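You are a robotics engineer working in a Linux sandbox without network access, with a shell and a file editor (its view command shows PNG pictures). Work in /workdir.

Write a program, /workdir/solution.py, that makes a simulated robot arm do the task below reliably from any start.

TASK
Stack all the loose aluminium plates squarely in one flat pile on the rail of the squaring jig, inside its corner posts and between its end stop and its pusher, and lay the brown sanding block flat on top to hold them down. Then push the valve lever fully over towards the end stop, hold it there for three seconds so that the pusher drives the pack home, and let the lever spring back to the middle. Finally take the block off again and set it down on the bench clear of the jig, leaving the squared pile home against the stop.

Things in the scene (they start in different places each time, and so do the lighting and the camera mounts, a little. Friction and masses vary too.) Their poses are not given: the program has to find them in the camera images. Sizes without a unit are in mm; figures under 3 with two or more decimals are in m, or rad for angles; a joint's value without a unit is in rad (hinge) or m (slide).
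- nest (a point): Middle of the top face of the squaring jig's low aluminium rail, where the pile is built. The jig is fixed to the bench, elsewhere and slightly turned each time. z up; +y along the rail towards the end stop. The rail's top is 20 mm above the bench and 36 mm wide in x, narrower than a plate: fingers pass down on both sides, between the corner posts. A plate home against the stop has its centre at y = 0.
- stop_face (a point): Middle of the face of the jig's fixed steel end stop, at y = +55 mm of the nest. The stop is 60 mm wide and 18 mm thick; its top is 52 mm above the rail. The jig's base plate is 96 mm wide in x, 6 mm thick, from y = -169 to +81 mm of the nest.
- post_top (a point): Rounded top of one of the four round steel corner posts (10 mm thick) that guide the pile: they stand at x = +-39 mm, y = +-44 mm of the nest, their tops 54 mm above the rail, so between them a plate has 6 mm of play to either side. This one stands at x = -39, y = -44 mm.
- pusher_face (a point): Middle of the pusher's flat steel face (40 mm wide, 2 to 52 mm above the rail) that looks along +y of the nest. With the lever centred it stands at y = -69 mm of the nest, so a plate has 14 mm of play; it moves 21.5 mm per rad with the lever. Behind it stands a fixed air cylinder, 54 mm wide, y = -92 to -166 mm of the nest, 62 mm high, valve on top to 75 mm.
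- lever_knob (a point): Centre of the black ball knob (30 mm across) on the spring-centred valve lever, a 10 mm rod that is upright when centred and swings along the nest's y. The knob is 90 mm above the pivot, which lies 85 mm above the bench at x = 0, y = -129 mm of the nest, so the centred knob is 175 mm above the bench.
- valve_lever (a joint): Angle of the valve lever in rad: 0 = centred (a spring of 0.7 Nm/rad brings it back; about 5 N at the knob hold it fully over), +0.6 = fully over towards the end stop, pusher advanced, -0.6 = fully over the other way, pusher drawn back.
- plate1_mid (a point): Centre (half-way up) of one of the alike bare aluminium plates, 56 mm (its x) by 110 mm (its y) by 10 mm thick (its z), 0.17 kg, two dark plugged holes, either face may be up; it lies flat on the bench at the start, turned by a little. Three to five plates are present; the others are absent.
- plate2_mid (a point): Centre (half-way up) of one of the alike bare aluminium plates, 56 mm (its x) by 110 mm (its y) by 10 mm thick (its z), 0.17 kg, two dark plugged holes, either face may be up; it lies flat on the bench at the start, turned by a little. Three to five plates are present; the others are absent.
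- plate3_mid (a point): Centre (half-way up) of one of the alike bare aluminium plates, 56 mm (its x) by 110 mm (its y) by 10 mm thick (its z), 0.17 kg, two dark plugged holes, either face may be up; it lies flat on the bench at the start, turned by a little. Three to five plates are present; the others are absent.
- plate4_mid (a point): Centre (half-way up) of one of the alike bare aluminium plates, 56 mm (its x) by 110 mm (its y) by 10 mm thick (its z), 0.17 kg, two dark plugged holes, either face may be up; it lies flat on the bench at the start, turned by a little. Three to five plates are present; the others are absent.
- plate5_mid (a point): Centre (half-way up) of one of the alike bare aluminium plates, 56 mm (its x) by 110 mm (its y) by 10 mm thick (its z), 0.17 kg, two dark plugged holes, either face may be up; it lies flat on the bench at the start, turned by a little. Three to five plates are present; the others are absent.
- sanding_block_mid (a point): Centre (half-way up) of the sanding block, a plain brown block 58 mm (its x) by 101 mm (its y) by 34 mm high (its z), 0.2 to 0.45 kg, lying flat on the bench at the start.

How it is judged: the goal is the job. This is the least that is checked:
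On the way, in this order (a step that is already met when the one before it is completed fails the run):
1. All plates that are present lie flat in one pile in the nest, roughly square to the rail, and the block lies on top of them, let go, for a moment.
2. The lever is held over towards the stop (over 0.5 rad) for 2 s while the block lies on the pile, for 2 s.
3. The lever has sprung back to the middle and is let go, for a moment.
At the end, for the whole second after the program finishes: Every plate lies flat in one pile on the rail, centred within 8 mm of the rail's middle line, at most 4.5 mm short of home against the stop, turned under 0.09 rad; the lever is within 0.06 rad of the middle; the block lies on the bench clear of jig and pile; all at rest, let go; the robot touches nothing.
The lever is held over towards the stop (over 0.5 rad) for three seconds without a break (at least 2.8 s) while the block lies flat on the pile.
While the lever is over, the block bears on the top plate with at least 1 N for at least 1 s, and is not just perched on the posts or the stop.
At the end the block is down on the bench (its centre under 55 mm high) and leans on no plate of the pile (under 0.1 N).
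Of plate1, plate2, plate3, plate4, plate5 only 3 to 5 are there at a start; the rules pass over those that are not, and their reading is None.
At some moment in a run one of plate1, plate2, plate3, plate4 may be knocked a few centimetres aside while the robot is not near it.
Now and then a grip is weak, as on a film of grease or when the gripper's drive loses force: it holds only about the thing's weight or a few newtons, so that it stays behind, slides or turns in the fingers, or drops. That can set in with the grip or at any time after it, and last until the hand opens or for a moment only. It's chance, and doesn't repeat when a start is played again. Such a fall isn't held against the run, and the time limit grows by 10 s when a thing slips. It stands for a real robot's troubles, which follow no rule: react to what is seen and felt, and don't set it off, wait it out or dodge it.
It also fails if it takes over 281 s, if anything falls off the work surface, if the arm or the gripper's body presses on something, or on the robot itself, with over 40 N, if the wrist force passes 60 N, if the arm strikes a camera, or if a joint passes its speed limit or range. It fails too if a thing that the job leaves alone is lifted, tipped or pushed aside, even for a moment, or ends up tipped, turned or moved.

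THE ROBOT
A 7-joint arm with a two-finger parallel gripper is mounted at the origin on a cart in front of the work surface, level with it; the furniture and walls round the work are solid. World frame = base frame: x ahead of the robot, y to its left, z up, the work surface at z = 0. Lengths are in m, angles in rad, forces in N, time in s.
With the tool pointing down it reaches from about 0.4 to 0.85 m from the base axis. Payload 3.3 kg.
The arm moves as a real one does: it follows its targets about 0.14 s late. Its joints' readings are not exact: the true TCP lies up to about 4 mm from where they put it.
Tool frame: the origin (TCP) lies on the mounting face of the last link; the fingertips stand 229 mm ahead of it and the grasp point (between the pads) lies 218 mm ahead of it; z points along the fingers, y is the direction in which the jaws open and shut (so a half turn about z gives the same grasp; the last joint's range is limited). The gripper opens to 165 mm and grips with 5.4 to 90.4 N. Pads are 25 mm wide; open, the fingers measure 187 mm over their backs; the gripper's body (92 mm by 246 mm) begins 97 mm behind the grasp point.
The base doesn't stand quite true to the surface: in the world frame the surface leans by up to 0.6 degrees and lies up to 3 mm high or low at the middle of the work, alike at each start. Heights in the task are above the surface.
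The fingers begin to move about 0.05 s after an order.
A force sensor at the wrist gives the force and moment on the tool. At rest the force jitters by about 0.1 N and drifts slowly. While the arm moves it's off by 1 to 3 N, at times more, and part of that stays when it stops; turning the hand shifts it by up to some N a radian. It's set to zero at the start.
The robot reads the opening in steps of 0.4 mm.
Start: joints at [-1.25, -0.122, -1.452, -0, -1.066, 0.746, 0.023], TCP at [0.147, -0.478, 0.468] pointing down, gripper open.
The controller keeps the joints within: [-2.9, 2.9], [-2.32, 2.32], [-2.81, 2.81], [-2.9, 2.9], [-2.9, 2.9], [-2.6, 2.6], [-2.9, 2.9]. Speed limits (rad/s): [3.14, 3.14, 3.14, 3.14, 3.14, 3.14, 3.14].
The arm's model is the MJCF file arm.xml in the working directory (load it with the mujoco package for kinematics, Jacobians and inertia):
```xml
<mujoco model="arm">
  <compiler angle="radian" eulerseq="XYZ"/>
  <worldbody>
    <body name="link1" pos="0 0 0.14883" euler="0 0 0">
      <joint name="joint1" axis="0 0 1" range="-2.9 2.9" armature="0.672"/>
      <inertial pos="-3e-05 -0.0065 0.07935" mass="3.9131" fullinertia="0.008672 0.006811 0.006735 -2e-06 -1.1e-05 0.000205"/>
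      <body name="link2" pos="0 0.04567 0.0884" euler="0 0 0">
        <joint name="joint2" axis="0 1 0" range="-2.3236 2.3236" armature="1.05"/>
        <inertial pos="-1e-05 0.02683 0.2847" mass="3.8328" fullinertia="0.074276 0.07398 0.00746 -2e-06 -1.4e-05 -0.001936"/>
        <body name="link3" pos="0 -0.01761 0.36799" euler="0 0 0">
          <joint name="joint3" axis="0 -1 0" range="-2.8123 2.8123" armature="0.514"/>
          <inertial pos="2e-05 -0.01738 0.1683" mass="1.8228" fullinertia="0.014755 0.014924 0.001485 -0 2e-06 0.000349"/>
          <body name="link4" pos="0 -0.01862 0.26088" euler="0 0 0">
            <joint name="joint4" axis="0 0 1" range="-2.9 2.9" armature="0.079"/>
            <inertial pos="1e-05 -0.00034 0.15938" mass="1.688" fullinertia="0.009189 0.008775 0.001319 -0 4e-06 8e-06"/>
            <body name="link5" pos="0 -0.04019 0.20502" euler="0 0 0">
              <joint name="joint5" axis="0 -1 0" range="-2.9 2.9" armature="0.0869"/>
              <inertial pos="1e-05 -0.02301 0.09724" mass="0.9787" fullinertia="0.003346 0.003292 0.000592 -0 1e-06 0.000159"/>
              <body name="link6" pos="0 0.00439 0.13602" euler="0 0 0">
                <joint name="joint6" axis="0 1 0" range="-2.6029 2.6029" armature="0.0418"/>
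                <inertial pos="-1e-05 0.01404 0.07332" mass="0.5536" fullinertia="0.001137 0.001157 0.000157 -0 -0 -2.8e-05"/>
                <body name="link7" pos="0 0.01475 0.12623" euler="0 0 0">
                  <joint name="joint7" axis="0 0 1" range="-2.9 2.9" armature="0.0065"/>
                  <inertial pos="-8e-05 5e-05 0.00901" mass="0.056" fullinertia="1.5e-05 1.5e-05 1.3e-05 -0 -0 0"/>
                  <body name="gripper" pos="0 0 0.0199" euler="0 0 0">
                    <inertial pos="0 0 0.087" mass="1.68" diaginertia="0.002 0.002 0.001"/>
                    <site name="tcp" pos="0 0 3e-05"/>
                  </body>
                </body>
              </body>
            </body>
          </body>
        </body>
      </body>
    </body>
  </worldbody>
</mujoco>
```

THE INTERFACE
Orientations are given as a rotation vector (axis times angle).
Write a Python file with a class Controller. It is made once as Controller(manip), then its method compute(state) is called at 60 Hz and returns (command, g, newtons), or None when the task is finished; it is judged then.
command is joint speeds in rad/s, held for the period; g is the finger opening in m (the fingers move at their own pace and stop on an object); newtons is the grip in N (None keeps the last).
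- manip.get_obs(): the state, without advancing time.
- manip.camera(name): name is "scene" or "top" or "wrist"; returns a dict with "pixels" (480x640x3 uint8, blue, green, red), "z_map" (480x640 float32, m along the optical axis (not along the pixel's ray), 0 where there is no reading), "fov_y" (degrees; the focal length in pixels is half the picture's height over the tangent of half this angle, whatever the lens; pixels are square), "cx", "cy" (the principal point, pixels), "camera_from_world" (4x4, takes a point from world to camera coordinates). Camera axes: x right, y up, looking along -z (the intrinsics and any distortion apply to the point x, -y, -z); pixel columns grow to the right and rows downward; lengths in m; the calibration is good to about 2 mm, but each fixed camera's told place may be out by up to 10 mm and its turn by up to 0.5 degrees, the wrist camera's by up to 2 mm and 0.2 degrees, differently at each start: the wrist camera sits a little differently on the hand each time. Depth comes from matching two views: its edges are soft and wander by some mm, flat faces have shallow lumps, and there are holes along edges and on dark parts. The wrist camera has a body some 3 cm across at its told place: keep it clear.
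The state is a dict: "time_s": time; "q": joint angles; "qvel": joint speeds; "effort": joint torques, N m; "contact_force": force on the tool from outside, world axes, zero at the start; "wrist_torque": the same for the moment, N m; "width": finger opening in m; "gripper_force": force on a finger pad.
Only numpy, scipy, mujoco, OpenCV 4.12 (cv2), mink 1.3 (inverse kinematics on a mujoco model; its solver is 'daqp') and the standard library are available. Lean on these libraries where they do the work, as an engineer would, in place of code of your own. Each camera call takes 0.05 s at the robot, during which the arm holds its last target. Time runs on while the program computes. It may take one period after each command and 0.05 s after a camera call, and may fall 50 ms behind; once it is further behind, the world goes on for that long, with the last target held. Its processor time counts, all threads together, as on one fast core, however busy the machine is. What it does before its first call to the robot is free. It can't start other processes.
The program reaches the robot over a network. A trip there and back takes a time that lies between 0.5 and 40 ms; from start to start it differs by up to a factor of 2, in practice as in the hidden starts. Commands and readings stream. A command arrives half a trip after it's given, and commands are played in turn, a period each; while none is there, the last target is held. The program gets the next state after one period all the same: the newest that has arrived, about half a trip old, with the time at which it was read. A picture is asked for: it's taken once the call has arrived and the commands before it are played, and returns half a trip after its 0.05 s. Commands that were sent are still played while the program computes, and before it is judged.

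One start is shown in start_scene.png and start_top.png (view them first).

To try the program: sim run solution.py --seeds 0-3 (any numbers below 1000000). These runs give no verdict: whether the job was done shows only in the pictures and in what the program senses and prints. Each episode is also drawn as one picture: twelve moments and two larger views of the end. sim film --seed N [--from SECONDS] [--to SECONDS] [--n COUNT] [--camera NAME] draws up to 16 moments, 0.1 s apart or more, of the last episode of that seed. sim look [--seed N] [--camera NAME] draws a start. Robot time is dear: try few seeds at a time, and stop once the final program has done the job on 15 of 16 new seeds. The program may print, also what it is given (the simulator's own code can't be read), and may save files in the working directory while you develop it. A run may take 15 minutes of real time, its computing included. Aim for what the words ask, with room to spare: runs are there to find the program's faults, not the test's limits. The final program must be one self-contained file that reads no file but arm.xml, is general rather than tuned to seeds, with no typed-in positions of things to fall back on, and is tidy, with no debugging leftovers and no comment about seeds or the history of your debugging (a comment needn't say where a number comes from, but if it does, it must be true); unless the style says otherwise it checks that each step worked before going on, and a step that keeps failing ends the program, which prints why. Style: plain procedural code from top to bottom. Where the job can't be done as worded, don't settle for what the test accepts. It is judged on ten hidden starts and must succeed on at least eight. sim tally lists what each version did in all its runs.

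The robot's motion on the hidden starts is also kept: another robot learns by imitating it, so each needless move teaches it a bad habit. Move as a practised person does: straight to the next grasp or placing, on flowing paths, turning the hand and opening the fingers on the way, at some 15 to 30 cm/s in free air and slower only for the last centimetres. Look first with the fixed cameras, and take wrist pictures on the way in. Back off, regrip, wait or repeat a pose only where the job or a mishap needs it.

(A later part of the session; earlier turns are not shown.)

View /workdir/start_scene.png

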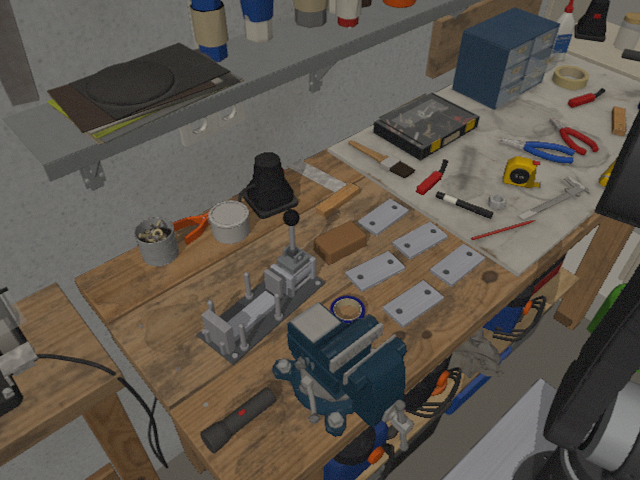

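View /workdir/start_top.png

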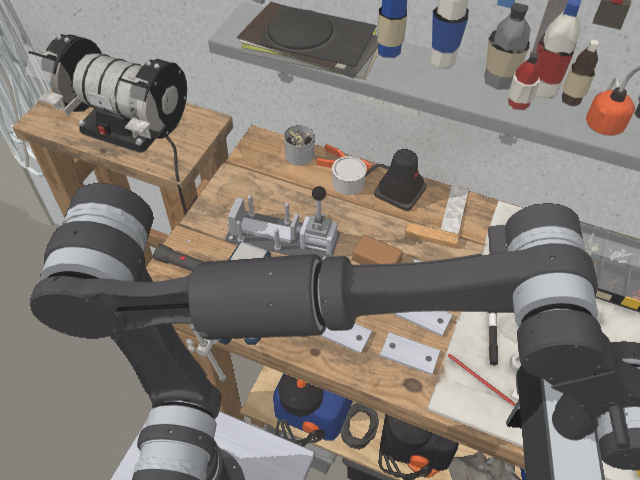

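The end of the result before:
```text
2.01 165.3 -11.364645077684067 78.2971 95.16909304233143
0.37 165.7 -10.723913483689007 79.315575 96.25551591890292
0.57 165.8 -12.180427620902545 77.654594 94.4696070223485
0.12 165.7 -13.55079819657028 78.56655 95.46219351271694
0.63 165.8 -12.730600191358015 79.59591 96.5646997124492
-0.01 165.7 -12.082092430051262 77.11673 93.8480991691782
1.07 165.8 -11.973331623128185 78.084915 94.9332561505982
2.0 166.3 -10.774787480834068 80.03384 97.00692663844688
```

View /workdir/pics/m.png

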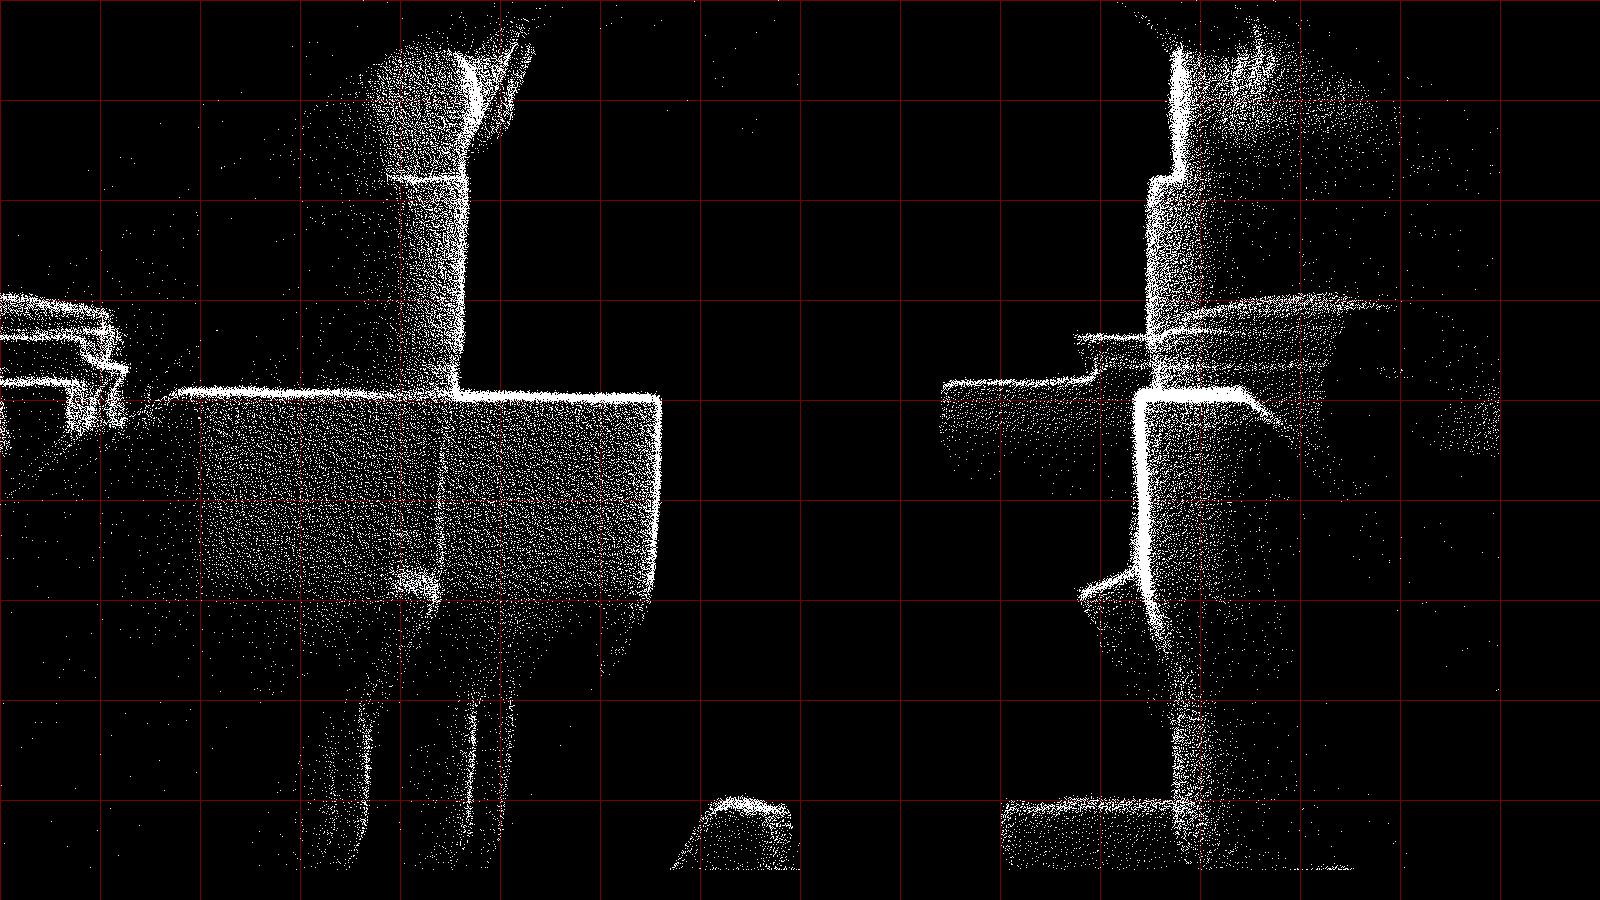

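```bash
cd /workdir; python - <<'E'
s=open('head.py').read()
s=s.replace('''HOLE_SIZE, HOLE_PITCH = 0.012, 0.076
''','''HOLE_SIZE, HOLE_PITCH = 0.012, 0.076
UP = np.array([0.0, 0.0, 1.0])
''').replace('''PLATE = SimpleNamespace(name="plate"''','''# "bite" is how far the fingertips reach below the upper face.
PLATE = SimpleNamespace(name="plate"''')
s=s.replace('''[[0, -0.010, -0.007], [0.018, 0.065, 0.007]],''','''[[0, -0.007, -0.007], [0.018, 0.062, 0.007]],''')
s=s.replace('''# cylinder
])
''','''# cylinder
])
PLACE_Y = -0.007        # half-way between the pusher and the stop

PERIOD = 1 / 60
TOOL_IN_HAND = np.array([[0, -1, 0, 0], [-1, 0, 0, 0], [0, 0, -1, 0.229], [0, 0, 0, 1.0]])
SMOOTHING = np.hanning(26)[1:-1] / np.hanning(26).sum()     # rounds the corners of every path
FAST, STEADY, SLOW, CREEP, TURN_RATE = 0.28, 0.14, 0.04, 0.011, 1.5
GRIP, PLAY = 30.0, 0.016        # newtons; how much wider than a thing the jaws open
BUMP, TOUCH = 15.0, 3.5         # sudden change in the wrist force, in free air and when feeling the way

# Heights of the fingertips above the bench.
HOVER = 0.065           # over the things on the bench
ENTRY = 0.096           # a load clears the posts, and the gripper's body passes under the shelf
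CARRY = 0.135           # a load clears the vice
HIGH = 0.215            # over the lever
BYPASS = 0.078          # how far to the side the hand passes the lever
LEAN = 0.25             # leaning back by this keeps the gripper's body off the shelf at the lever
TRIES = 6


class Mishap(Exception):
    """A step did not work out and may be tried again."""


class Bump(Mishap):
    """The wrist felt a sudden force."""


class Failure(Exception):
    """The job cannot be finished."""
''')
s=s.replace('''up = np.array([0, 0, 1]) - along[2] * along''','up = UP - along[2] * along').replace('align_vectors([0, 0, 1],','align_vectors(UP,')
s=s.replace(''' & in_reach(points) & (np.abs(points[..., 2] - 0.09) < 0.07)
    count, labels, stats, _ = cv2.connectedComponentsWithStats(raised.astype(np.uint8))
    for label in 1 + np.argsort(-stats[1:, 4])[:min(count, 4)]:
        lump = points[labels == label]
        if len(lump) < 40:
            break
''',''' & (np.abs(points[..., 2] - 0.09) < 0.07)
    _, labels, stats, _ = cv2.connectedComponentsWithStats(raised.astype(np.uint8))
    for label in 1 + np.argsort(-stats[1:, 4])[:6]:
        lump = points[labels == label]
        if len(lump) < 40 or not in_reach(lump).all():
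            continue
''')
s=s.replace('''jig_distance(to_local(pose_of(*p[:3], yaw=p[3]), local)), np.zeros(4),
                            loss="cauchy", f_scale=scale, x_scale=[1, 1, 1, 10], ftol=1e-3, max_nfev=8)
        guess = guess @ pose_of(*fit.x[:3], yaw=fit.x[3])''','''jig_distance(to_local(pose_of(*p[:2], yaw=p[2]), local)), np.zeros(3),
                            loss="cauchy", f_scale=scale, x_scale=[1, 1, 10], ftol=1e-3, max_nfev=8)
        guess = guess @ pose_of(*fit.x[:2], yaw=fit.x[2])''').replace('local[::len(local) // 1500 + 1]','local[::len(local) // 1200 + 1]')
s=s.replace('''def distance(a, b):''','''def facing_forward(pose):
    """The same outline, given a half turn if that brings its y axis nearer the robot's."""
    return pose if pose[1, 1] >= 0 else pose @ pose_of(yaw=np.pi)


def seated(pose, bench, height):
    """The pose laid parallel to the bench, at a height above it."""
    origin = pose[:3, 3] + UP * (height - to_local(bench, pose[:3, 3])[2])
    return frame_at(origin, bench[:3, 2], pose[:3, 1])


def distance(a, b):''')
s=s.replace('''def angle_between(a, b):
    return np.arccos(np.clip(a @ b, -1, 1))
''','''def tilt(pose, normal=UP):
    return np.arccos(np.clip(pose[:3, 2] @ normal, -1, 1))
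''')
s=s.replace('distinct.append(pose)','distinct.append(facing_forward(pose))').replace('return pose @ pose_of(x, y, yaw=np.radians(degrees + (90 if w > h else 0)))','return facing_forward(pose @ pose_of(x, y, yaw=np.radians(degrees + (90 if w > h else 0))))')
s=s.replace('''def sight(view''','''def solid_points(view, step, max_jump):
    """The view's points, less the false ones that trail from the edges of things."""
    depth = np.where(view.depth > 0, view.depth, cv2.medianBlur(view.depth, 5))
    sharp = cv2.morphologyEx(depth, cv2.MORPH_GRADIENT, np.ones((3, 3), np.uint8)) < max_jump
    return cloud(SimpleNamespace(**{**vars(view), "depth": depth * sharp}), step)[0]


def sight(view''')
open('head.py','w').write(s)
E
cat > tail.py <<'E'

def find_in_pile(job, view, kind, height):
    """Pose of a thing that lies flat and square in the nest with its upper face at a height, or None."""
    pose = fit_face(view, kind, job.nest @ pose_of(y=PLACE_Y, z=height), reach=0.012)
    if pose is None:
        return None
    x, y, z, roll, pitch, yaw = vector_of(np.linalg.inv(job.nest) @ pose)
    square = abs(x) < 0.009 and abs(y - PLACE_Y) < 0.014 and abs(yaw) < 0.16
    return pose if square and abs(z - height) < 0.004 and np.hypot(roll, pitch) < 0.05 else None


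def pile_height(job):
    return job.piled * PLATE.size[2]


def measure_load(rob, view, kind, held):
    """How far the end of the thing held at `held` has sagged and slid, or None if it does not show."""
    top = view.hand @ held
    strip = grid([0.018, 0.014], 0.0005).reshape(-1, 3) + [0, kind.size[1] / 2, 0]
    seen, _, valid = sight(view, to_world(top, strip))
    local = to_local(top, seen[valid])
    local = local[np.abs(local[:, 2]) < 0.03]
    if len(local) < 150:
        return None
    level = np.percentile(local[:, 2], 70)
    end = np.percentile(local[np.abs(local[:, 2] - level) < 0.003, 1], 98)
    return -level, end - kind.size[1] / 2


# ---------------------------------------------------------------- choosing grasps and free places

def outline_points(kind, pose):
    """Points over a thing's upper face."""
    return to_world(pose, grid(kind.size / 2, 0.004).reshape(-1, 3))


def lever_points(nest):
    rod = np.linspace(KNOB - [0, 0, LEVER_LENGTH], KNOB, 20)
    ball = KNOB + KNOB_RADIUS * np.vstack([np.eye(3), -np.eye(3)])
    return to_world(nest, np.repeat(np.vstack([rod, ball]), 3, axis=0))


def obstacles(job, but=None):
    """Points on everything known to be in the way, leaving out the thing at the pose `but`."""
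    things = [(PLATE, pose) for pose in job.loose] + [(BLOCK, job.block)]
    return np.vstack([job.clutter, lever_points(job.nest)]
                     + [outline_points(kind, pose) for kind, pose in things if pose is not but])


def gap_to(points, boxes):
    """Distance from boxes to the points, passing over the two nearest points as noise."""
    distances = np.min([box_distance(points, *box) for box in boxes], axis=0)
    return np.partition(distances, 2)[2] if len(distances) > 2 else np.inf


def hand_clearance(points, hand, opening):
    local = to_local(hand, points)
    local = np.abs(local[:, :1]) * [1, 0, 0] + local * [0, 1, 1]
    local = local[(local[:, 0] < 0.14) & (np.abs(local[:, 1]) < 0.11) & (local[:, 2] > -0.01)]
    return gap_to(local, np.array([
        [[opening / 2 + 0.0055, 0, 0.015], [0.0055, 0.0125, 0.015]],    # fingertip
        [[opening / 2 + 0.008, 0, 0.045], [0.008, 0.0125, 0.015]],      # finger
        [[opening / 2 + 0.013, 0, 0.085], [0.013, 0.015, 0.025]],       # root of the finger
        [[0, 0, 0.169], [0.123, 0.046, 0.061]],                         # body
        [[0, 0.06, 0.18], [0.02, 0.03, 0.06]],                          # camera
        [[0, 0, 0.34], [0.06, 0.06, 0.11]],                             # wrist
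    ]))


def square_grasp(kind, pose):
    """The usual grasp: across the middle. `held` is the thing's pose in the hand."""
    held = pose_of(z=kind.bite)
    return SimpleNamespace(hand=pose @ np.linalg.inv(held), held=held, span=kind.size[0],
                           opening=kind.size[0] + PLAY, square=True)


def is_uncovered(points, kind, pose):
    return gap_to(to_local(pose, points), [([0, 0, 0.012], [*(kind.size[:2] / 2 - 0.004), 0.008])]) > 0


def is_easy(job, kind, pose):
    """Whether a thing lies flat and straight in the open, with room for the usual grasp."""
    grasp, points = square_grasp(kind, pose_of(*pose[:2, 3], kind.size[2], yaw=vector_of(pose)[5])), obstacles(job, pose)
    return (abs(pose[2, 3] - kind.size[2]) < 0.0035 and tilt(pose) < 0.1 and abs(vector_of(pose)[5]) < 0.6
            and min(distance(pose, spot) for spot in job.spots) < 0.06 and is_uncovered(points, kind, pose)
            and hand_clearance(points, grasp.hand, grasp.opening) > 0.004)


def way_down(job, hand):
    """Waypoints from above the lever's height to just short of a hand pose, round the edge of the shelf."""
    near = vector_of(hand @ pose_of(z=0.045))
    body = np.array(list(product((-0.123, 0.123), (-0.046, 0.046), (0.108, 0.23)))) @ hand[0, :3]
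    x = min(near[0], job.shelf - 0.012 - body.max())
    return [np.array([x, near[1], HIGH, *near[3:]]), np.array([x, near[1], max(near[2], 0.08), *near[3:]]), near]


def plan_grasp(job, kind, pose, points, bench):
    """The best grasp that clears the points: across the middle if possible, else wherever there is room."""
    points = points[box_distance(to_local(pose, points), -UP * kind.size[2] / 2, kind.size / 2) > 0.003]
    if not is_uncovered(points, kind, pose):
        return None
    points = points[np.linalg.norm(points[:, :2] - pose[:2, 3], axis=1) < 0.25]
    lean = Rotation.align_vectors(bench[:3, 2], pose[:3, 2])[0].as_rotvec() @ pose[:3, :3]
    uprights = (0.0,) if tilt(pose, bench[:3, 2]) < 0.05 else (0.0, 0.5, 1.0)
    options = [(0, offset) for offset in (0, 0.012, -0.012, 0.025, -0.025, 0.04, -0.04)]
    options += [(1, offset) for offset in (0, 0.012, -0.012)]
    best, best_score = None, -np.inf
    for (lengthwise, offset), upright, play in product(options, uprights, (PLAY, PLAY / 2)):
        score = -0.002 * lengthwise - 0.04 * abs(offset) - 0.0015 * upright - 0.06 * (PLAY - play)
        if score + 0.004 <= best_score:
            continue
        turned = np.eye(4)
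        turned[:3, :3] = Rotation.from_rotvec(upright * lean).as_matrix()
        hand = pose @ pose_of(yaw=lengthwise * np.pi / 2) @ pose_of(y=offset) @ pose_of(yaw=-lengthwise * np.pi / 2)
        hand = hand @ pose_of(z=-kind.bite) @ turned @ pose_of(yaw=lengthwise * np.pi / 2)
        if not -2.55 < vector_of(hand)[5] <= np.pi - 2.55:
            hand = hand @ pose_of(yaw=np.pi)
        span = kind.size[lengthwise]
        tips = np.array(list(product((-1, 1), (-1, 1), [0]))) * [(span + play) / 2 + 0.011, 0.0125, 0]
        lift = max(0.0, 0.0015 - to_local(bench, to_world(hand, tips))[:, 2].min())
        if lift > kind.bite - 0.0035 or tilt(hand) > 0.7:
            continue
        hand = hand @ pose_of(z=lift)
        gap = hand_clearance(points, hand, span + play)
        score += min(gap, 0.004) - 0.3 * lift
        if gap > 0 and score > best_score:
            high, low, near = way_down(job, hand)
            way = np.vstack([np.linspace(high, low, 5), np.linspace(low, near, 3)])
            if all(hand_clearance(points, pose_of(*stop), span + play) > 0 for stop in way):
                held = np.linalg.inv(hand) @ pose
                best_score = score
                best = SimpleNamespace(hand=hand, held=held if held[1, 1] > -0.5 else held @ pose_of(yaw=np.pi),
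                                       span=span, opening=span + play,
                                       square=not lengthwise and not upright and offset == 0)
    return best


def free_place(rob, job, kind, grasp):
    """Hand pose, upright, that puts the held thing on a bare part of the bench where the things started."""
    points = obstacles(job, job.block if kind is BLOCK else None)
    points = points[np.min([np.linalg.norm(points[:, :2] - s[:2, 3], axis=1) for s in job.spots], axis=0) < 0.25]
    x, y, z, _, _, yaw = vector_of(grasp.held)
    places = [seated(spot @ pose_of(dx, dy), job.bench, kind.size[2])
              for spot, dx, dy in product(job.spots, (0, -0.025, 0.025), (0, -0.025, 0.025))]
    here = hand_pose(rob)
    for place in sorted(places, key=lambda place: distance(place, here)):
        hands = [place @ np.linalg.inv(pose_of(x, y, z, yaw=yaw + half)) for half in (0, np.pi)]
        hand = next(hand for hand in hands if -2.55 < vector_of(hand)[5] <= np.pi - 2.55)
        room = [(-UP * kind.size[2] / 2, kind.size / 2 + [0.024, 0.008, 0.02])]
        if (jig_distance(to_local(job.nest, outline_points(kind, place))).min() > 0.05
                and gap_to(to_local(place, points), room) > 0 and hand_clearance(points, hand, grasp.opening) > 0.004):
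            return hand
    raise Failure(f"there is no free place on the bench for the {kind.name}")


# ---------------------------------------------------------------- moving the arm

def make_robot(manip):
    model = mujoco.MjModel.from_xml_path("arm.xml")
    return SimpleNamespace(
        manip=manip, state=None, target=mink.Configuration(model), actual=mink.Configuration(model),
        reach=mink.FrameTask("tcp", "site", position_cost=1.0, orientation_cost=0.5),
        posture=mink.PostureTask(model, cost=0.01),
        limits=[mink.ConfigurationLimit(model),
                mink.VelocityLimit(model, {model.joint(i).name: 2.2 for i in range(model.njnt)})],
        goal=None, trail=deque(maxlen=len(SMOOTHING)), opening=None, usual_force=np.zeros(3), force_limit=BUMP,
        load=None, camera_fix=np.eye(4), hand_in_camera=None)


def hand_pose(rob):
    rob.actual.update(rob.state["q"])
    return rob.actual.get_transform_frame_to_world("tcp", "site").as_matrix() @ TOOL_IN_HAND


def halt(rob):
    """Drop the rest of the path and stay where the hand is."""
    rob.goal = vector_of(hand_pose(rob))
    rob.trail.extend([rob.goal] * len(SMOOTHING))


def tick(rob):
    """One control period along the smoothed path, watching the wrist force and the load."""
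    rob.trail.append(rob.goal)
    rob.reach.set_target(mink.SE3.from_matrix(pose_of(*SMOOTHING @ np.array(rob.trail)) @ TOOL_IN_HAND))
    speeds = mink.solve_ik(rob.target, [rob.reach, rob.posture], PERIOD, "daqp", damping=1e-6, limits=rob.limits)
    rob.target.integrate_inplace(speeds, PERIOD)
    yield speeds, rob.opening, GRIP
    change = rob.state["contact_force"] - rob.usual_force
    rob.usual_force = rob.usual_force + 0.07 * change
    if np.linalg.norm(change) > rob.force_limit:
        halt(rob)
        rob.usual_force = rob.state["contact_force"]
        raise Bump("the hand ran into something")
    if rob.load and rob.state["width"] < rob.load.grasp.span - 0.008:
        name, rob.load = rob.load.kind.name, None
        raise Mishap(f"the {name} slipped out of the fingers")


def wait(rob, seconds):
    for _ in range(round(seconds / PERIOD)):
        yield from tick(rob)


def move(rob, goal, speed):
    """Lead the path to a pose or pose vector. The hand trails behind, so one move flows into the next."""
    goal = vector_of(goal) if goal.ndim == 2 else goal
    change = goal - rob.goal
    seconds = max(np.linalg.norm(change[:3]) / speed, np.linalg.norm(change[3:]) / TURN_RATE)
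    for rob.goal in np.linspace(rob.goal, goal, max(round(seconds / PERIOD), 1) + 1)[1:]:
        yield from tick(rob)


def arrive(rob, within=0.0015, axes=3):
    """Let the hand catch up with the end of the path (in x and y only if axes is 2)."""
    for _ in range(round(0.8 / PERIOD)):
        if np.linalg.norm((hand_pose(rob)[:3, 3] - rob.goal[:3])[:axes]) < within:
            return
        yield from tick(rob)


def feel_way(rob, legs):
    """Follow (goal, speed, force limit) legs until something is touched; returns whether it was."""
    try:
        for goal, speed, rob.force_limit in legs:
            yield from move(rob, goal, speed)
        yield from arrive(rob)
    except Bump:
        return True
    finally:
        rob.force_limit = BUMP
    return False


def set_jaws(rob, opening):
    """Open or close the jaws and wait until they are there or have stopped on something."""
    rob.opening, widths = opening, deque(maxlen=6)
    for count in range(round(1.5 / PERIOD)):
        yield from tick(rob)
        widths.append(rob.state["width"])
        stopped = count > 10 and np.ptp(widths) < 0.0005
        if abs(widths[-1] - opening) < 0.003 or stopped:
            return


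def at_height(pose, z):
    vector = vector_of(pose) if pose.ndim == 2 else pose.copy()
    vector[2] = z
    return vector


def by_jig(job, x, y, height, pitch=0.0):
    """A hand pose square to the jig, at a height above the bench."""
    return job.nest @ pose_of(x, y, height - RAIL_HEIGHT, pitch=pitch)


def beside_lever(job):
    """The two ends of the lane past the lever: on the side of the plates, and on the side of the nest."""
    return by_jig(job, -BYPASS, KNOB[1] - 0.055, CARRY), by_jig(job, -BYPASS, KNOB[1] + 0.04, CARRY)


def rise_high(rob, job):
    """Climb out from wherever the hand is to above the lever."""
    if rob.goal[2] < HIGH - 0.01:
        high, low, near = way_down(job, pose_of(*rob.goal))
        for stop, speed in ((near, STEADY), (low, FAST), (high, FAST)) if rob.goal[2] < 0.08 else (
                (at_height(high, rob.goal[2]), FAST), (high, FAST)):
            yield from move(rob, stop, speed)


def wrist_view(rob):
    view = make_view(rob.manip.camera("wrist"), np.eye(4))
    view.hand = view.pose @ rob.hand_in_camera
    view.pose = view.pose @ rob.camera_fix
    return view


def fixed_view(rob, job, name):
    return make_view(rob.manip.camera(name), job.corrections[name])


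# ---------------------------------------------------------------- the first look

def centre_wrist_camera(rob):
    """Note where the wrist camera sits on the hand, and correct it sideways by the open jaws it sees."""
    view = make_view(rob.manip.camera("wrist"), np.eye(4))
    hand = hand_pose(rob)
    rob.hand_in_camera = np.linalg.inv(view.pose) @ hand
    x, y, z = to_local(hand, cloud(view, 2)[0]).T
    pads = x[(np.abs(z - 0.035) < 0.02) & (np.abs(y) < 0.008) & (np.abs(np.abs(x) - rob.state["width"] / 2) < 0.006)]
    if min(np.sum(pads > 0), np.sum(pads < 0)) > 20:
        off_centre = (np.median(pads[pads > 0]) + np.median(pads[pads < 0])) / 2
        rob.camera_fix = pose_of(*rob.hand_in_camera[:3, 0] * -off_centre)


def first_look(rob):
    """Find the jig, the plates, the block and everything that is in the way, with the fixed cameras."""
    job = SimpleNamespace(corrections={}, piled=0, bench=np.eye(4), nest_measured=False, aligned=False,
                          lost_at=None, at_nest=False)
    for name in ("top", "scene"):
        picture = rob.manip.camera(name)
        job.corrections[name] = levelling(make_view(picture, np.eye(4)))
    view = make_view(picture, job.corrections["scene"])
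    for _ in range(TRIES):
        job.nest, job.loose, job.block = find_jig(view), find_plates(view), find_block(view)
        if job.nest is not None and job.block is not None and len(job.loose) >= 3:
            break
        view = fixed_view(rob, job, "scene")
    else:
        raise Failure("the scene camera does not show the jig, the block and at least three plates")
    job.total = len(job.loose)
    job.spots = [pose_of(*pose[:2, 3], yaw=vector_of(pose)[5]) for pose in job.loose + [job.block]]

    points = solid_points(view, 2, 0.03)
    points = points[(points[:, 0] > 0.25) & (np.abs(points[:, 1]) < 0.45) & (np.abs(points[:, 2] - 0.229) < 0.221)]
    for kind, spot in zip([PLATE] * job.total + [BLOCK], job.spots):
        points = points[box_distance(to_local(spot, points)[:, :2], 0, kind.size[:2] / 2) > kind.size[2] + 0.003]
    job.clutter = points
    overhead = points[(points[:, 2] > 0.3) & (points[:, 0] > job.nest[0, 3]), 0]
    job.shelf = np.percentile(overhead, 2) if len(overhead) else np.inf
    print(f"found the jig, the block and {job.total} plates")
    return job


def align_cameras(job, view):
    """Shift all that the scene camera reported so that it agrees with a wrist picture of the plates."""
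    job.bench = find_bench(view)
    shifts = []
    for pose in sorted(job.loose, key=lambda pose: distance(pose, view.pose))[:3]:
        seen = fit_face(view, PLATE, seated(pose, job.bench, PLATE.size[2]), reach=0.028, turn=0.06)
        if seen is not None:
            shifts.append(seen[:2, 3] - pose[:2, 3])
    if not shifts:
        raise Mishap("the wrist camera does not find the plates where the scene camera saw them")
    shift = np.median(shifts, axis=0)
    for pose in [job.nest, job.block, job.corrections["scene"], *job.loose, *job.spots]:
        pose[:2, 3] += shift
    job.clutter[:, :2] += shift
    job.shelf += shift[0]
    job.aligned = True


def outside_nest(job, poses):
    return [pose for pose in poses if distance(pose, job.nest) > 0.03]


# ---------------------------------------------------------------- picking up

def close_on(rob, kind, grasp):
    """Go down the last stretch to a grasp and grip."""
    if (yield from feel_way(rob, [(grasp.hand @ pose_of(z=kind.bite + 0.006), STEADY / 2, 8.0),
                                  (grasp.hand, SLOW * (1 if kind is PLATE else 2), 6.0)])):
        if to_local(grasp.hand, hand_pose(rob)[:3, 3])[2] > kind.bite - 0.003:
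            raise Mishap(f"a finger came down on something beside the {kind.name}")
        yield from move(rob, pose_of(*rob.goal) @ pose_of(z=0.001), SLOW)
    yield from set_jaws(rob, grasp.span - 0.025)
    if abs(rob.state["width"] - grasp.span) > 0.005:
        raise Mishap(f"the jaws did not close on the {kind.name}")
    rob.load = SimpleNamespace(kind=kind, grasp=grasp)


def leave_nest(rob, job):
    """Lift out of the nest and take the lane past the lever; returns a picture of the pile from there."""
    far, near = beside_lever(job)
    yield from move(rob, at_height(rob.goal, by_jig(job, 0, 0, ENTRY)[2, 3]), STEADY)
    yield from move(rob, near, FAST)
    yield from move(rob, far, FAST)
    job.at_nest = False
    return wrist_view(rob)


def pick_from_bench(rob, job, kind, pose):
    """Pick up a thing that lies in the open, checking its place with the wrist camera on the way down."""
    def above(height, short_by):
        return seated(pose, job.bench, height) @ pose_of(y=-short_by)

    rob.opening = kind.size[0] + PLAY
    job.lost_at = pose
    if not job.aligned:
        yield from move(rob, above(CARRY, 0.09), FAST)
        yield from move(rob, above(HOVER + 0.025, 0.015), FAST)
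        align_cameras(job, wrist_view(rob))
    yield from move(rob, above(max(HOVER, kind.size[2] + 0.05), 0.006), FAST)
    yield from move(rob, above(kind.size[2] + 0.018, 0.004), STEADY)
    yield from arrive(rob, within=0.005, axes=2)
    view = wrist_view(rob)
    job.bench = find_bench(view)
    seen = fit_face(view, kind, seated(pose, job.bench, kind.size[2]), reach=0.012)
    if seen is None or distance(seen, pose) > 0.012:
        raise Mishap(f"the {kind.name} is not where it was")
    grasp = square_grasp(kind, seated(seen, job.bench, kind.size[2]))
    yield from move(rob, at_height(grasp.hand, rob.goal[2] - 0.004), STEADY / 2)
    yield from close_on(rob, kind, grasp)
    job.loose = [other for other in job.loose if other is not pose]
    yield from move(rob, grasp.hand @ pose_of(z=HOVER - 0.005), STEADY)


def look_down_at(rob, job, spot):
    """Wrist picture of a spot, from above the lever's height."""
    yield from rise_high(rob, job)
    yield from move(rob, np.array([min(spot[0, 3], job.shelf - 0.15), spot[1, 3] - 0.11, HIGH, 0, 0, 0]), FAST)
    yield from arrive(rob, within=0.004)
    job.at_nest = False
    view = wrist_view(rob)
    job.bench = find_bench(view)
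    return view


def sightings(rob, job, kind):
    """Where the fixed cameras see things of a kind, nearest first to where one was lost."""
    views = [fixed_view(rob, job, name) for name in ("scene", "top")]
    if kind is BLOCK:
        return [pose for pose in map(find_block, views) if pose is not None]
    poses = [pose for view in views for pose in outside_nest(job, find_plates(view))]
    return sorted(poses, key=lambda pose: distance(pose, job.lost_at))


def count_pile(job, view):
    """Take in a plate that has fallen square onto the pile; returns whether there is one."""
    if find_in_pile(job, view, PLATE, pile_height(job) + PLATE.size[2]) is None:
        return False
    job.piled += 1
    return True


def search(rob, job, kind):
    """Look closely for a lost or awkward thing; returns a grasp for it, or None if it lies in the pile."""
    seen = sightings(rob, job, kind)
    nearby = [pose for pose in seen if distance(pose, job.lost_at) < 0.12]
    around = [pose_of(job.lost_at[0, 3], job.lost_at[1, 3] + dy) for dy in (0, 0.08, -0.08)]
    reason = "is nowhere to be seen"
    for spot in nearby[:1] + around[:1] + seen + around[1:] + [job.nest]:
        view = yield from look_down_at(rob, job, spot)
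        if kind is PLATE and count_pile(job, view):
            return None
        if kind is BLOCK and find_in_pile(job, view, BLOCK, pile_height(job) + BLOCK.size[2]) is not None:
            return None
        found = find_plates(view) if kind is PLATE else [pose for pose in [find_block(view)] if pose is not None]
        found += [pose for pose in seen if all(distance(pose, other) > 0.04 for other in found)]
        points = solid_points(view, 2, 0.012)
        points = points[np.abs(to_local(job.bench, points)[:, 2] - 0.102) < 0.098]
        points = np.vstack([points, lever_points(job.nest), job.clutter[job.clutter[:, 2] > 0.1]])
        for guess in sorted(found, key=lambda pose: distance(pose, spot)):
            in_pile = distance(guess, job.nest) < 0.02 and to_local(job.nest, guess[:3, 3])[2] < pile_height(job) + 0.004
            pose = None if in_pile or distance(guess, spot) > 0.1 else fit_face(view, kind, guess, reach=0.025)
            if pose is not None:
                grasp = plan_grasp(job, kind, pose, points, job.bench)
                if grasp:
                    job.loose = [other for other in job.loose if distance(other, pose) > 0.04]
                    job.lost_at = pose
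                    return grasp
                reason = "lies where the fingers cannot get at it"
    raise Failure(f"the {kind.name} {reason}")


def pick_from_anywhere(rob, job, kind, grasp):
    rob.opening = grasp.opening
    high, low, near = way_down(job, grasp.hand)
    for stop, speed in ((high, FAST), (low, FAST), (near, STEADY)):
        yield from move(rob, stop, speed)
    yield from arrive(rob, within=0.02)
    yield from close_on(rob, kind, grasp)
    yield from move(rob, near, STEADY / 2)
    if to_local(job.nest, near[:3])[1] > KNOB[1] - 0.12 or abs(near[5]) > 0.6:
        yield from move(rob, low, STEADY)
        yield from move(rob, high, FAST)


def fetch(rob, job, kind, pose):
    """Get a thing squarely into the hand; pose is None if it must be searched for.

    Returns False if there was nothing to fetch because it has turned up in the pile.
    """
    for _ in range(TRIES):
        if pose is not None:
            yield from pick_from_bench(rob, job, kind, pose)
            return True
        grasp = yield from search(rob, job, kind)
        if grasp is None:
            return False
        yield from pick_from_anywhere(rob, job, kind, grasp)
        if grasp.square:
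            return True
        print(f"setting the {kind.name} down to get a better grip")
        yield from set_on_bench(rob, job, doubt=0.025)
    raise Failure(f"no square grip on the {kind.name} can be had")


# ---------------------------------------------------------------- putting down

def lower_and_touch(rob, hand, doubt):
    """Lower the load until it touches, at most `doubt` early; returns how high above `hand` that was."""
    yield from feel_way(rob, [(hand @ pose_of(z=doubt + 0.014), STEADY * 0.8, 8.0),
                              (hand @ pose_of(z=0.003 + min(doubt, 0.003)), SLOW, 5.0),
                              (hand @ pose_of(z=-0.004), CREEP, TOUCH)])
    return to_local(hand, hand_pose(rob)[:3, 3])[2]


def let_go(rob):
    opening, rob.load = rob.load.grasp.opening, None
    yield from set_jaws(rob, opening)


def set_on_bench(rob, job, doubt):
    """Put the load down on a free part of the bench and lift the hand off it."""
    kind, grasp = rob.load.kind, rob.load.grasp
    hand = free_place(rob, job, kind, grasp)
    if rob.goal[2] > CARRY + 0.02:
        for stop in way_down(job, hand)[:2]:
            yield from move(rob, stop, FAST)
    yield from move(rob, hand @ pose_of(z=max(0.05, doubt + 0.02)), FAST)
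    yield from lower_and_touch(rob, hand, doubt)
    job.lost_at = hand @ grasp.held
    yield from let_go(rob)
    yield from move(rob, hand @ pose_of(z=HOVER), STEADY)


def put_in_nest(rob, job):
    """Carry the load past the lever and lay it on the pile."""
    kind, held = rob.load.kind, rob.load.grasp.held
    far, near = beside_lever(job)
    if rob.goal[2] > CARRY + 0.02:
        yield from move(rob, at_height(near, HIGH), FAST)
    else:
        yield from move(rob, far, FAST)
        yield from move(rob, near, FAST)
    yield from move(rob, 0.2 * vector_of(near) + 0.8 * vector_of(by_jig(job, 0, PLACE_Y, ENTRY)), FAST * 0.8)
    job.at_nest = True

    view = wrist_view(rob)
    job.bench = find_bench(view)
    if not job.nest_measured:
        nest, share = fit_jig(cloud(view, 3)[0], seated(job.nest, job.bench, RAIL_HEIGHT), (0.003, 0.001))
        if share < 0.8:
            raise Mishap("the wrist camera does not make out the jig")
        job.nest, job.nest_measured = nest, True
    sag, slide = measure_load(rob, view, kind, held) or (np.inf, 0.0)
    if abs(sag) > 0.012 or abs(slide) > 0.015:
        raise Mishap(f"the {kind.name} has shifted in the fingers")
    doubt = max(abs(sag) - 0.002, 0.0)

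    hand = job.nest @ pose_of(y=PLACE_Y - slide, z=pile_height(job) + kind.size[2]) @ np.linalg.inv(held)
    entry = hand @ pose_of(z=ENTRY + doubt - RAIL_HEIGHT - to_local(job.nest, hand[:3, 3])[2])
    yield from move(rob, entry, STEADY)
    early = yield from lower_and_touch(rob, hand, doubt)
    if early > kind.bite + 0.002:
        raise Mishap(f"the {kind.name} caught on the jig")
    job.lost_at = job.nest
    yield from let_go(rob)


# ---------------------------------------------------------------- the steps of the job

def stack_plate(rob, job):
    """Bring one more plate onto the pile."""
    here = hand_pose(rob)
    easy = (pose for pose in sorted(job.loose, key=lambda pose: distance(pose, here)) if is_easy(job, PLATE, pose))
    pose = None if job.searching else next(easy, None)
    if pose is None and not job.searching and job.loose:
        job.lost_at = job.loose[0]
    if not (yield from fetch(rob, job, PLATE, pose)):
        return
    yield from put_in_nest(rob, job)
    job.loose = outside_nest(job, find_plates(fixed_view(rob, job, "scene")))
    if not count_pile(job, (yield from leave_nest(rob, job))):
        raise Mishap("the plate does not lie square on the pile")


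def lay_block(rob, job):
    """Lay the block on the pile."""
    if not job.searching:
        job.lost_at = job.block
    easy = not job.searching and is_easy(job, BLOCK, job.block)
    if (yield from fetch(rob, job, BLOCK, job.block if easy else None)):
        yield from put_in_nest(rob, job)


def at_knob(job, angle, gap=0.0):
    """Hand pose with the edge of the shut fingers `gap` behind the knob at a lever angle."""
    y = KNOB[1] + LEVER_LENGTH * np.sin(angle) - KNOB_RADIUS - 0.0125 - gap
    z = KNOB[2] - LEVER_LENGTH * (1 - np.cos(angle))
    return job.nest @ pose_of(0, y, z, pitch=-LEAN) @ pose_of(z=-0.010)


def work_lever(rob, job):
    """Push the lever over to its stop, hold it there and let it spring back between the opening fingers."""
    behind = at_knob(job, 0.0, gap=0.010)
    rob.opening = BLOCK.size[0] + PLAY
    if job.at_nest:
        yield from move(rob, by_jig(job, 0, PLACE_Y, ENTRY, -LEAN / 2), STEADY)
        yield from move(rob, at_knob(job, 0.0, gap=-0.07), FAST)
    else:
        yield from rise_high(rob, job)
        yield from move(rob, at_height(behind, HIGH), FAST)
    yield from move(rob, behind, FAST * 0.7)
    job.at_nest = False
    yield from arrive(rob, within=0.012)
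    rob.opening = 0.0
    block_top = pile_height(job) + BLOCK.size[2]
    yield from arrive(rob, within=0.005)
    on_pile = find_in_pile(job, wrist_view(rob), BLOCK, block_top)
    if on_pile is None:
        return False
    yield from set_jaws(rob, 0.0)

    for angle in np.linspace(0, LEVER_OVER - 0.07, 6):
        yield from move(rob, at_knob(job, angle), 0.07)
    yield from wait(rob, 0.1)
    stopped = yield from feel_way(rob, [(at_knob(job, LEVER_OVER - 0.04), CREEP, 8.0),
                                        (at_knob(job, LEVER_OVER + 0.1), CREEP, TOUCH)])
    travel = to_local(at_knob(job, LEVER_OVER), hand_pose(rob)[:3, 3])[1]
    if not stopped or travel < -0.004:
        raise Mishap("the lever did not come up against its stop")
    start = rob.state["time_s"]
    job.block = find_in_pile(job, wrist_view(rob), BLOCK, block_top)
    while rob.state["time_s"] < start + 3.0:
        yield from tick(rob)
    pushing = rob.state["contact_force"]
    rob.force_limit = 2 * BUMP
    yield from set_jaws(rob, BLOCK.size[0] + PLAY)
    rob.force_limit = BUMP
    if (rob.state["contact_force"] - pushing) @ job.nest[:3, 1] < 2.5:
        raise Mishap("the lever's spring was not felt to let go")
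    return job.block is not None


def remove_block(rob, job):
    """Take the block off the pile and put it on the bench."""
    if job.searching:
        view = yield from look_down_at(rob, job, (sightings(rob, job, BLOCK) + [job.lost_at])[0])
        pose = find_block(view)
        if pose is not None and is_put_away(job, pose):
            job.block = pose
            return
        grasp = yield from search(rob, job, BLOCK)
        if grasp is None:
            view = yield from look_down_at(rob, job, job.nest)
            grasp = square_grasp(BLOCK, find_in_pile(job, view, BLOCK, pile_height(job) + BLOCK.size[2]))
        yield from pick_from_anywhere(rob, job, BLOCK, grasp)
        yield from set_on_bench(rob, job, doubt=0.025)
    else:
        grasp = square_grasp(BLOCK, frame_at(job.block[:3, 3], job.nest[:3, 2], job.block[:3, 1]))
        rob.opening = grasp.opening
        job.lost_at = job.block
        if not job.at_nest:
            yield from move(rob, at_height(grasp.hand @ pose_of(y=-0.01, pitch=-LEAN / 2), grasp.hand[2, 3] + 0.045), FAST * 0.7)
        job.at_nest = True
        yield from close_on(rob, BLOCK, grasp)
        view = yield from leave_nest(rob, job)
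        job.home = is_home(job, view)
        sag, _ = measure_load(rob, view, BLOCK, grasp.held) or (0.03, 0.0)
        yield from set_on_bench(rob, job, doubt=max(abs(sag) - 0.002, 0.0))
    job.block = job.lost_at


def is_put_away(job, block):
    return (to_local(job.bench, block[:3, 3])[2] < 0.07
            and jig_distance(to_local(job.nest, outline_points(BLOCK, block))).min() > 0.04)


def is_home(job, view):
    """Whether the top plate lies square against the stop; None if it does not show."""
    pose = find_in_pile(job, view, PLATE, pile_height(job))
    if pose is None:
        return None
    x, y, _, _, _, yaw = vector_of(np.linalg.inv(job.nest) @ pose)
    return abs(x) < 0.007 and y > -0.004 and abs(yaw) < 0.08


def recover(rob, job):
    """Get the hand empty and free after a mishap, and decide whether things must be searched for."""
    rob.force_limit = 2 * BUMP
    if rob.load:
        yield from wait(rob, 0.1)
        if job.at_nest:
            yield from leave_nest(rob, job)
        rob.force_limit = BUMP
        yield from set_on_bench(rob, job, doubt=0.05)
    else:
        rob.goal = SMOOTHING @ np.array(rob.trail)
        rob.opening = max(rob.opening, BLOCK.size[0] + PLAY)
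        here = hand_pose(rob)
        if distance(here, job.lost_at) > 0.03:
            job.lost_at = here
        yield from wait(rob, 0.4)
    rob.force_limit = BUMP


def insist(rob, job, step):
    """Run a step, clearing up and trying again after each mishap."""
    job.searching, mishap = False, None
    for _ in range(TRIES):
        try:
            if mishap:
                job.searching = True
                yield from recover(rob, job)
            return (yield from step(rob, job))
        except Mishap as trouble:
            mishap = trouble
            print(f"{rob.state['time_s']:.1f} s: {mishap}")
    raise Failure(f"{step.__name__} keeps failing: {mishap}")


def do_job(rob):
    rob.opening = rob.state["width"]
    centre_wrist_camera(rob)
    yield np.zeros(7), rob.opening, GRIP
    job = first_look(rob)
    for _ in range(4):
        yield np.zeros(7), rob.opening, GRIP
    rob.target.update(rob.state["q"])
    rob.posture.set_target(rob.state["q"])
    halt(rob)

    while job.piled < job.total or job.loose:
        yield from insist(rob, job, stack_plate)
    print(f"{job.piled} plates are stacked")
    for _ in range(3):
        job.home = None
        yield from insist(rob, job, lay_block)
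        if not (yield from insist(rob, job, work_lever)):
            continue
        yield from insist(rob, job, remove_block)
        if job.home is None:
            job.home = is_home(job, (yield from look_down_at(rob, job, job.nest)))
        if job.home:
            yield from arrive(rob)
            print("done: the pile is home and the block is on the bench")
            return
    raise Failure("the pile does not stay home against the stop")


class Controller:
    def __init__(self, manip):
        self.robot = make_robot(manip)
        self.commands = do_job(self.robot)

    def compute(self, state):
        self.robot.state = state
        try:
            return next(self.commands, None)
        except Failure as failure:
            print(f"giving up: {failure}")
            return None
E
cat > dbg.py <<'E'

# ======== development wrapper
import pickle as _pk, os as _os, time as _tm, traceback as _tb
def _wrap(name, fmt):
    f = globals()[name]
    def g(*a, **k):
        t = _tm.process_time(); r = f(*a, **k)
        print(f"  [{_C.robot.state['time_s']:.2f}] {name} {fmt(a, r)} ({(_tm.process_time()-t)*1e3:.0f}ms)"); return r
    globals()[name] = g
def _v(p): return None if p is None else (vector_of(p)*1e3).round(1).tolist()
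_wrap('find_in_pile', lambda a, r: (a[2].name, None if r is None else _v(np.linalg.inv(a[0].nest) @ r)))
_wrap('measure_load', lambda a, r: None if r is None else (np.array(r)*1e3).round(1))
_wrap('fit_jig', lambda a, r: (_v(r[0]), _v(np.linalg.inv(a[1]) @ r[0])[:2], round(r[1], 2)))
_wrap('plan_grasp', lambda a, r: (_v(a[2]), r and (_v(r.held), r.opening, r.square)))
if VERB: _wrap('fit_face', lambda a, r: (a[1].name, _v(r), None if r is None else _v(np.linalg.inv(a[2]) @ r)))
_lt = lower_and_touch
def lower_and_touch(rob, hand, doubt):
    r = yield from _lt(rob, hand, doubt); print(f"  [{rob.state['time_s']:.2f}] touch {r*1e3:.1f}"); return r
_Base = Controller
class _M:
    def __init__(s, m): s.m = m; s.pics = []
    def camera(s, n):
        c = s.m.camera(n); s.pics.append((n, c, _C.robot.state['time_s'])); return c
class Controller(_Base):
    def __init__(s, m):
        global _C
        _C = s; s.mm = _M(m); s.log = []; super().__init__(s.mm); s.inj = None; s.n = 0; s.had = False; s.rng = None
    def compute(s, st):
        try: r = super().compute(st)
        except Exception: _tb.print_exc(); print(_tb.format_exc()); r = None
        s.log.append((st, s.robot.goal, s.robot.opening, bool(s.robot.load)))
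        if r is not None: r = inject(s, st, r)
        if r is None:
            f = f"/workdir/d/r_{int(abs(s.mm.pics[1][1]['camera_from_world'][0,3])*1e6)}.pkl"
            fr = s.commands.gi_frame
            _pk.dump((s.log, s.mm.pics), open(f, 'wb')); print('log', f)
        return r
def inject(s, st, r): return r
E
cat > mk.sh <<'E'
cat head.py tail.py > solution.py
(cat solution.py; echo "VERB=${V:-0}"; cat dbg.py; [ -n "$1" ] && cat $1) > dev.py
E
V=1 sh mk.sh; sim run dev.py --seeds 1
```

```text
seed 1: stopped at 58.41 s: the program stopped with an error, or used up its computing time (58.41 s, 0.19 s of it while the program computed)
  peaks (forces smoothed over 0.04 s; joint_speed as a share of its limit): {'wrist_N': 5.8, 'joint_speed': 0.39}
  printed:
    Traceback (most recent call last):
      File "/workdir/dev.py", line 1145, in compute
        _pk.dump((s.log, s.mm.pics), open(f, 'wb')); print('log', f)
        ~~~~~~~~^^^^^^^^^^^^^^^^^^^^^^^^^^^^^^^^^^^
    OSError: [Errno 27] File too large
      [0.07] fit_jig ([603.6, 188.2, 20.0, -0.0, 0.0, 156.1], [2.1, -3.8], np.float64(0.89)) (80ms)
    found the jig, the block and 4 plates
      [2.65] fit_face ('plate', [402.0, -255.2, 10.0, 5.6, 18.6, -22.3], [-16.2, 5.9, -0.0, 2.1, 1.3, 6.9]) (16ms)
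      [2.65] fit_face ('plate', [502.1, -250.2, 8.4, 3.2, 19.7, -12.9], [-17.3, 5.8, 0.2, -0.3, 2.3, 27.0]) (16ms)
      [2.65] fit_face ('plate', [403.5, -123.8, 10.2, 5.4, 13.9, -63.0], [-15.5, 2.2, -0.2, 2.3, -3.3, 16.5]) (12ms)
      [3.23] fit_face ('plate', [402.1, -255.7, 10.1, -6.8, 19.6, -26.3], [0.1, -0.5, 0.3, -8.6, 1.2, 2.7]) (12ms)
      [7.12] fit_jig ([585.6, 192.4, 18.1, -1.9, 17.0, 136.6], [-2.3, -1.9], np.float64(0.96)) (39ms)
      [7.12] measure_load [2.1 2.8] (0ms)
      [8.75] touch 3.1
      [10.26] fit_face ('plate', [588.6, 185.8, 28.1, -1.6, 16.8, 140.9], [1.9, 0.1, 0.0, 0.3, -0.2, 4.4]) (16ms)
      [10.26] find_in_pile ('plate', [1.9, -6.9, 10.0, 0.3, -0.2, 4.4]) (16ms)
      [11.22] fit_face ('plate', [610.3, -114.7, 7.0, -4.2, 14.0, 168.2], [-0.1, 0.0, -0.4, -3.7, -3.0, 35.9]) (12ms)
    13.2 s: the plate slipped out of the fingers
      [15.63] fit_face ('plate', None, None) (0ms)
      [15.63] find_in_pile ('plate', None) (0ms)
      [15.63] fit_face ('plate', [611.8, -113.9, 6.9, 3.3, 15.3, 171.7], [-0.3, 0.1, -0.1, 0.1, -0.5, 5.9]) (16ms)
      [15.63] plan_grasp ([611.8, -113.9, 6.9, 3.3, 15.3, 171.7], ([0.0, 0.0, 7.0, 0.0, 0.0, 0.0], np.float64(0.07200000000000001), True)) (8ms)
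      [20.91] measure_load [2.7 1.3] (4ms)
      [22.51] touch 3.4
      [23.95] fit_face ('plate', [588.9, 185.7, 38.1, -2.8, 15.6, 136.9], [2.0, -0.1, 0.0, -1.1, -1.2, 0.3]) (16ms)
      [23.95] find_in_pile ('plate', [2.0, -7.1, 20.0, -1.1, -1.2, 0.3]) (16ms)
      [25.24] fit_face ('plate', [403.7, -123.4, 10.3, -4.8, 16.7, -76.6], [0.4, -1.4, 0.1, -6.3, -4.3, 6.6]) (12ms)
      [28.77] measure_load [2.2 0.8] (0ms)
      [30.25] touch 3.0
      [31.62] fit_face ('plate', [588.8, 186.0, 48.0, -1.4, 17.6, 135.4], [1.8, 0.3, -0.0, 0.5, 0.5, -1.2]) (16ms)
      [31.62] find_in_pile ('plate', [1.8, -6.7, 30.0, 0.5, 0.5, -1.2]) (16ms)
      [32.96] fit_face ('plate', [502.7, -250.8, 8.6, -0.6, 15.7, -20.5], [0.1, -1.3, 0.3, -2.1, -3.0, 15.3]) (12ms)
      [36.73] measure_load [2.1 1.8] (4ms)
      [38.13] touch 3.0
      [39.42] fit_face ('plate', [588.9, 185.7, 58.0, -1.3, 15.2, 143.3], [1.7, -0.1, -0.1, 0.3, -1.8, 6.7]) (12ms)
      [39.42] find_in_pile ('plate', [1.7, -7.1, 39.9, 0.3, -1.8, 6.7]) (12ms)
    4 plates are stacked
      [40.79] fit_face ('block', [607.0, -257.7, 29.8, -9.1, 15.9, -63.8], [0.3, -3.7, -1.5, -8.8, -2.1, -5.0]) (12ms)
      [44.63] measure_load [5.6 2.2] (0ms)
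      [46.01] touch 4.2
      [47.46] fit_face ('block', None, None) (12ms)
      [47.46] find_in_pile ('block', None) (12ms)
      [48.92] fit_face ('block', None, None) (0ms)
    48.9 s: the block is not where it was
      [51.27] fit_face ('block', None, None) (0ms)
      [51.27] find_in_pile ('block', None) (0ms)
      [53.32] fit_face ('block', None, None) (20ms)
      [53.32] find_in_pile ('block', None) (20ms)
      [53.32] fit_face ('block', None, None) (20ms)
      [55.02] fit_face ('block', None, None) (0ms)
      [55.02] find_in_pile ('block', None) (0ms)
      [56.00] fit_face ('block', None, None) (0ms)
      [56.00] find_in_pile ('block', None) (0ms)
      [58.35] fit_face ('block', None, None) (16ms)
      [58.35] find_in_pile ('block', None) (16ms)
      [58.35] fit_face ('block', None, None) (20ms)
    giving up: the block is nowhere to be seen
seed 1 drawn, picture: /workdir/pics/film_18_1.png
1 run
```

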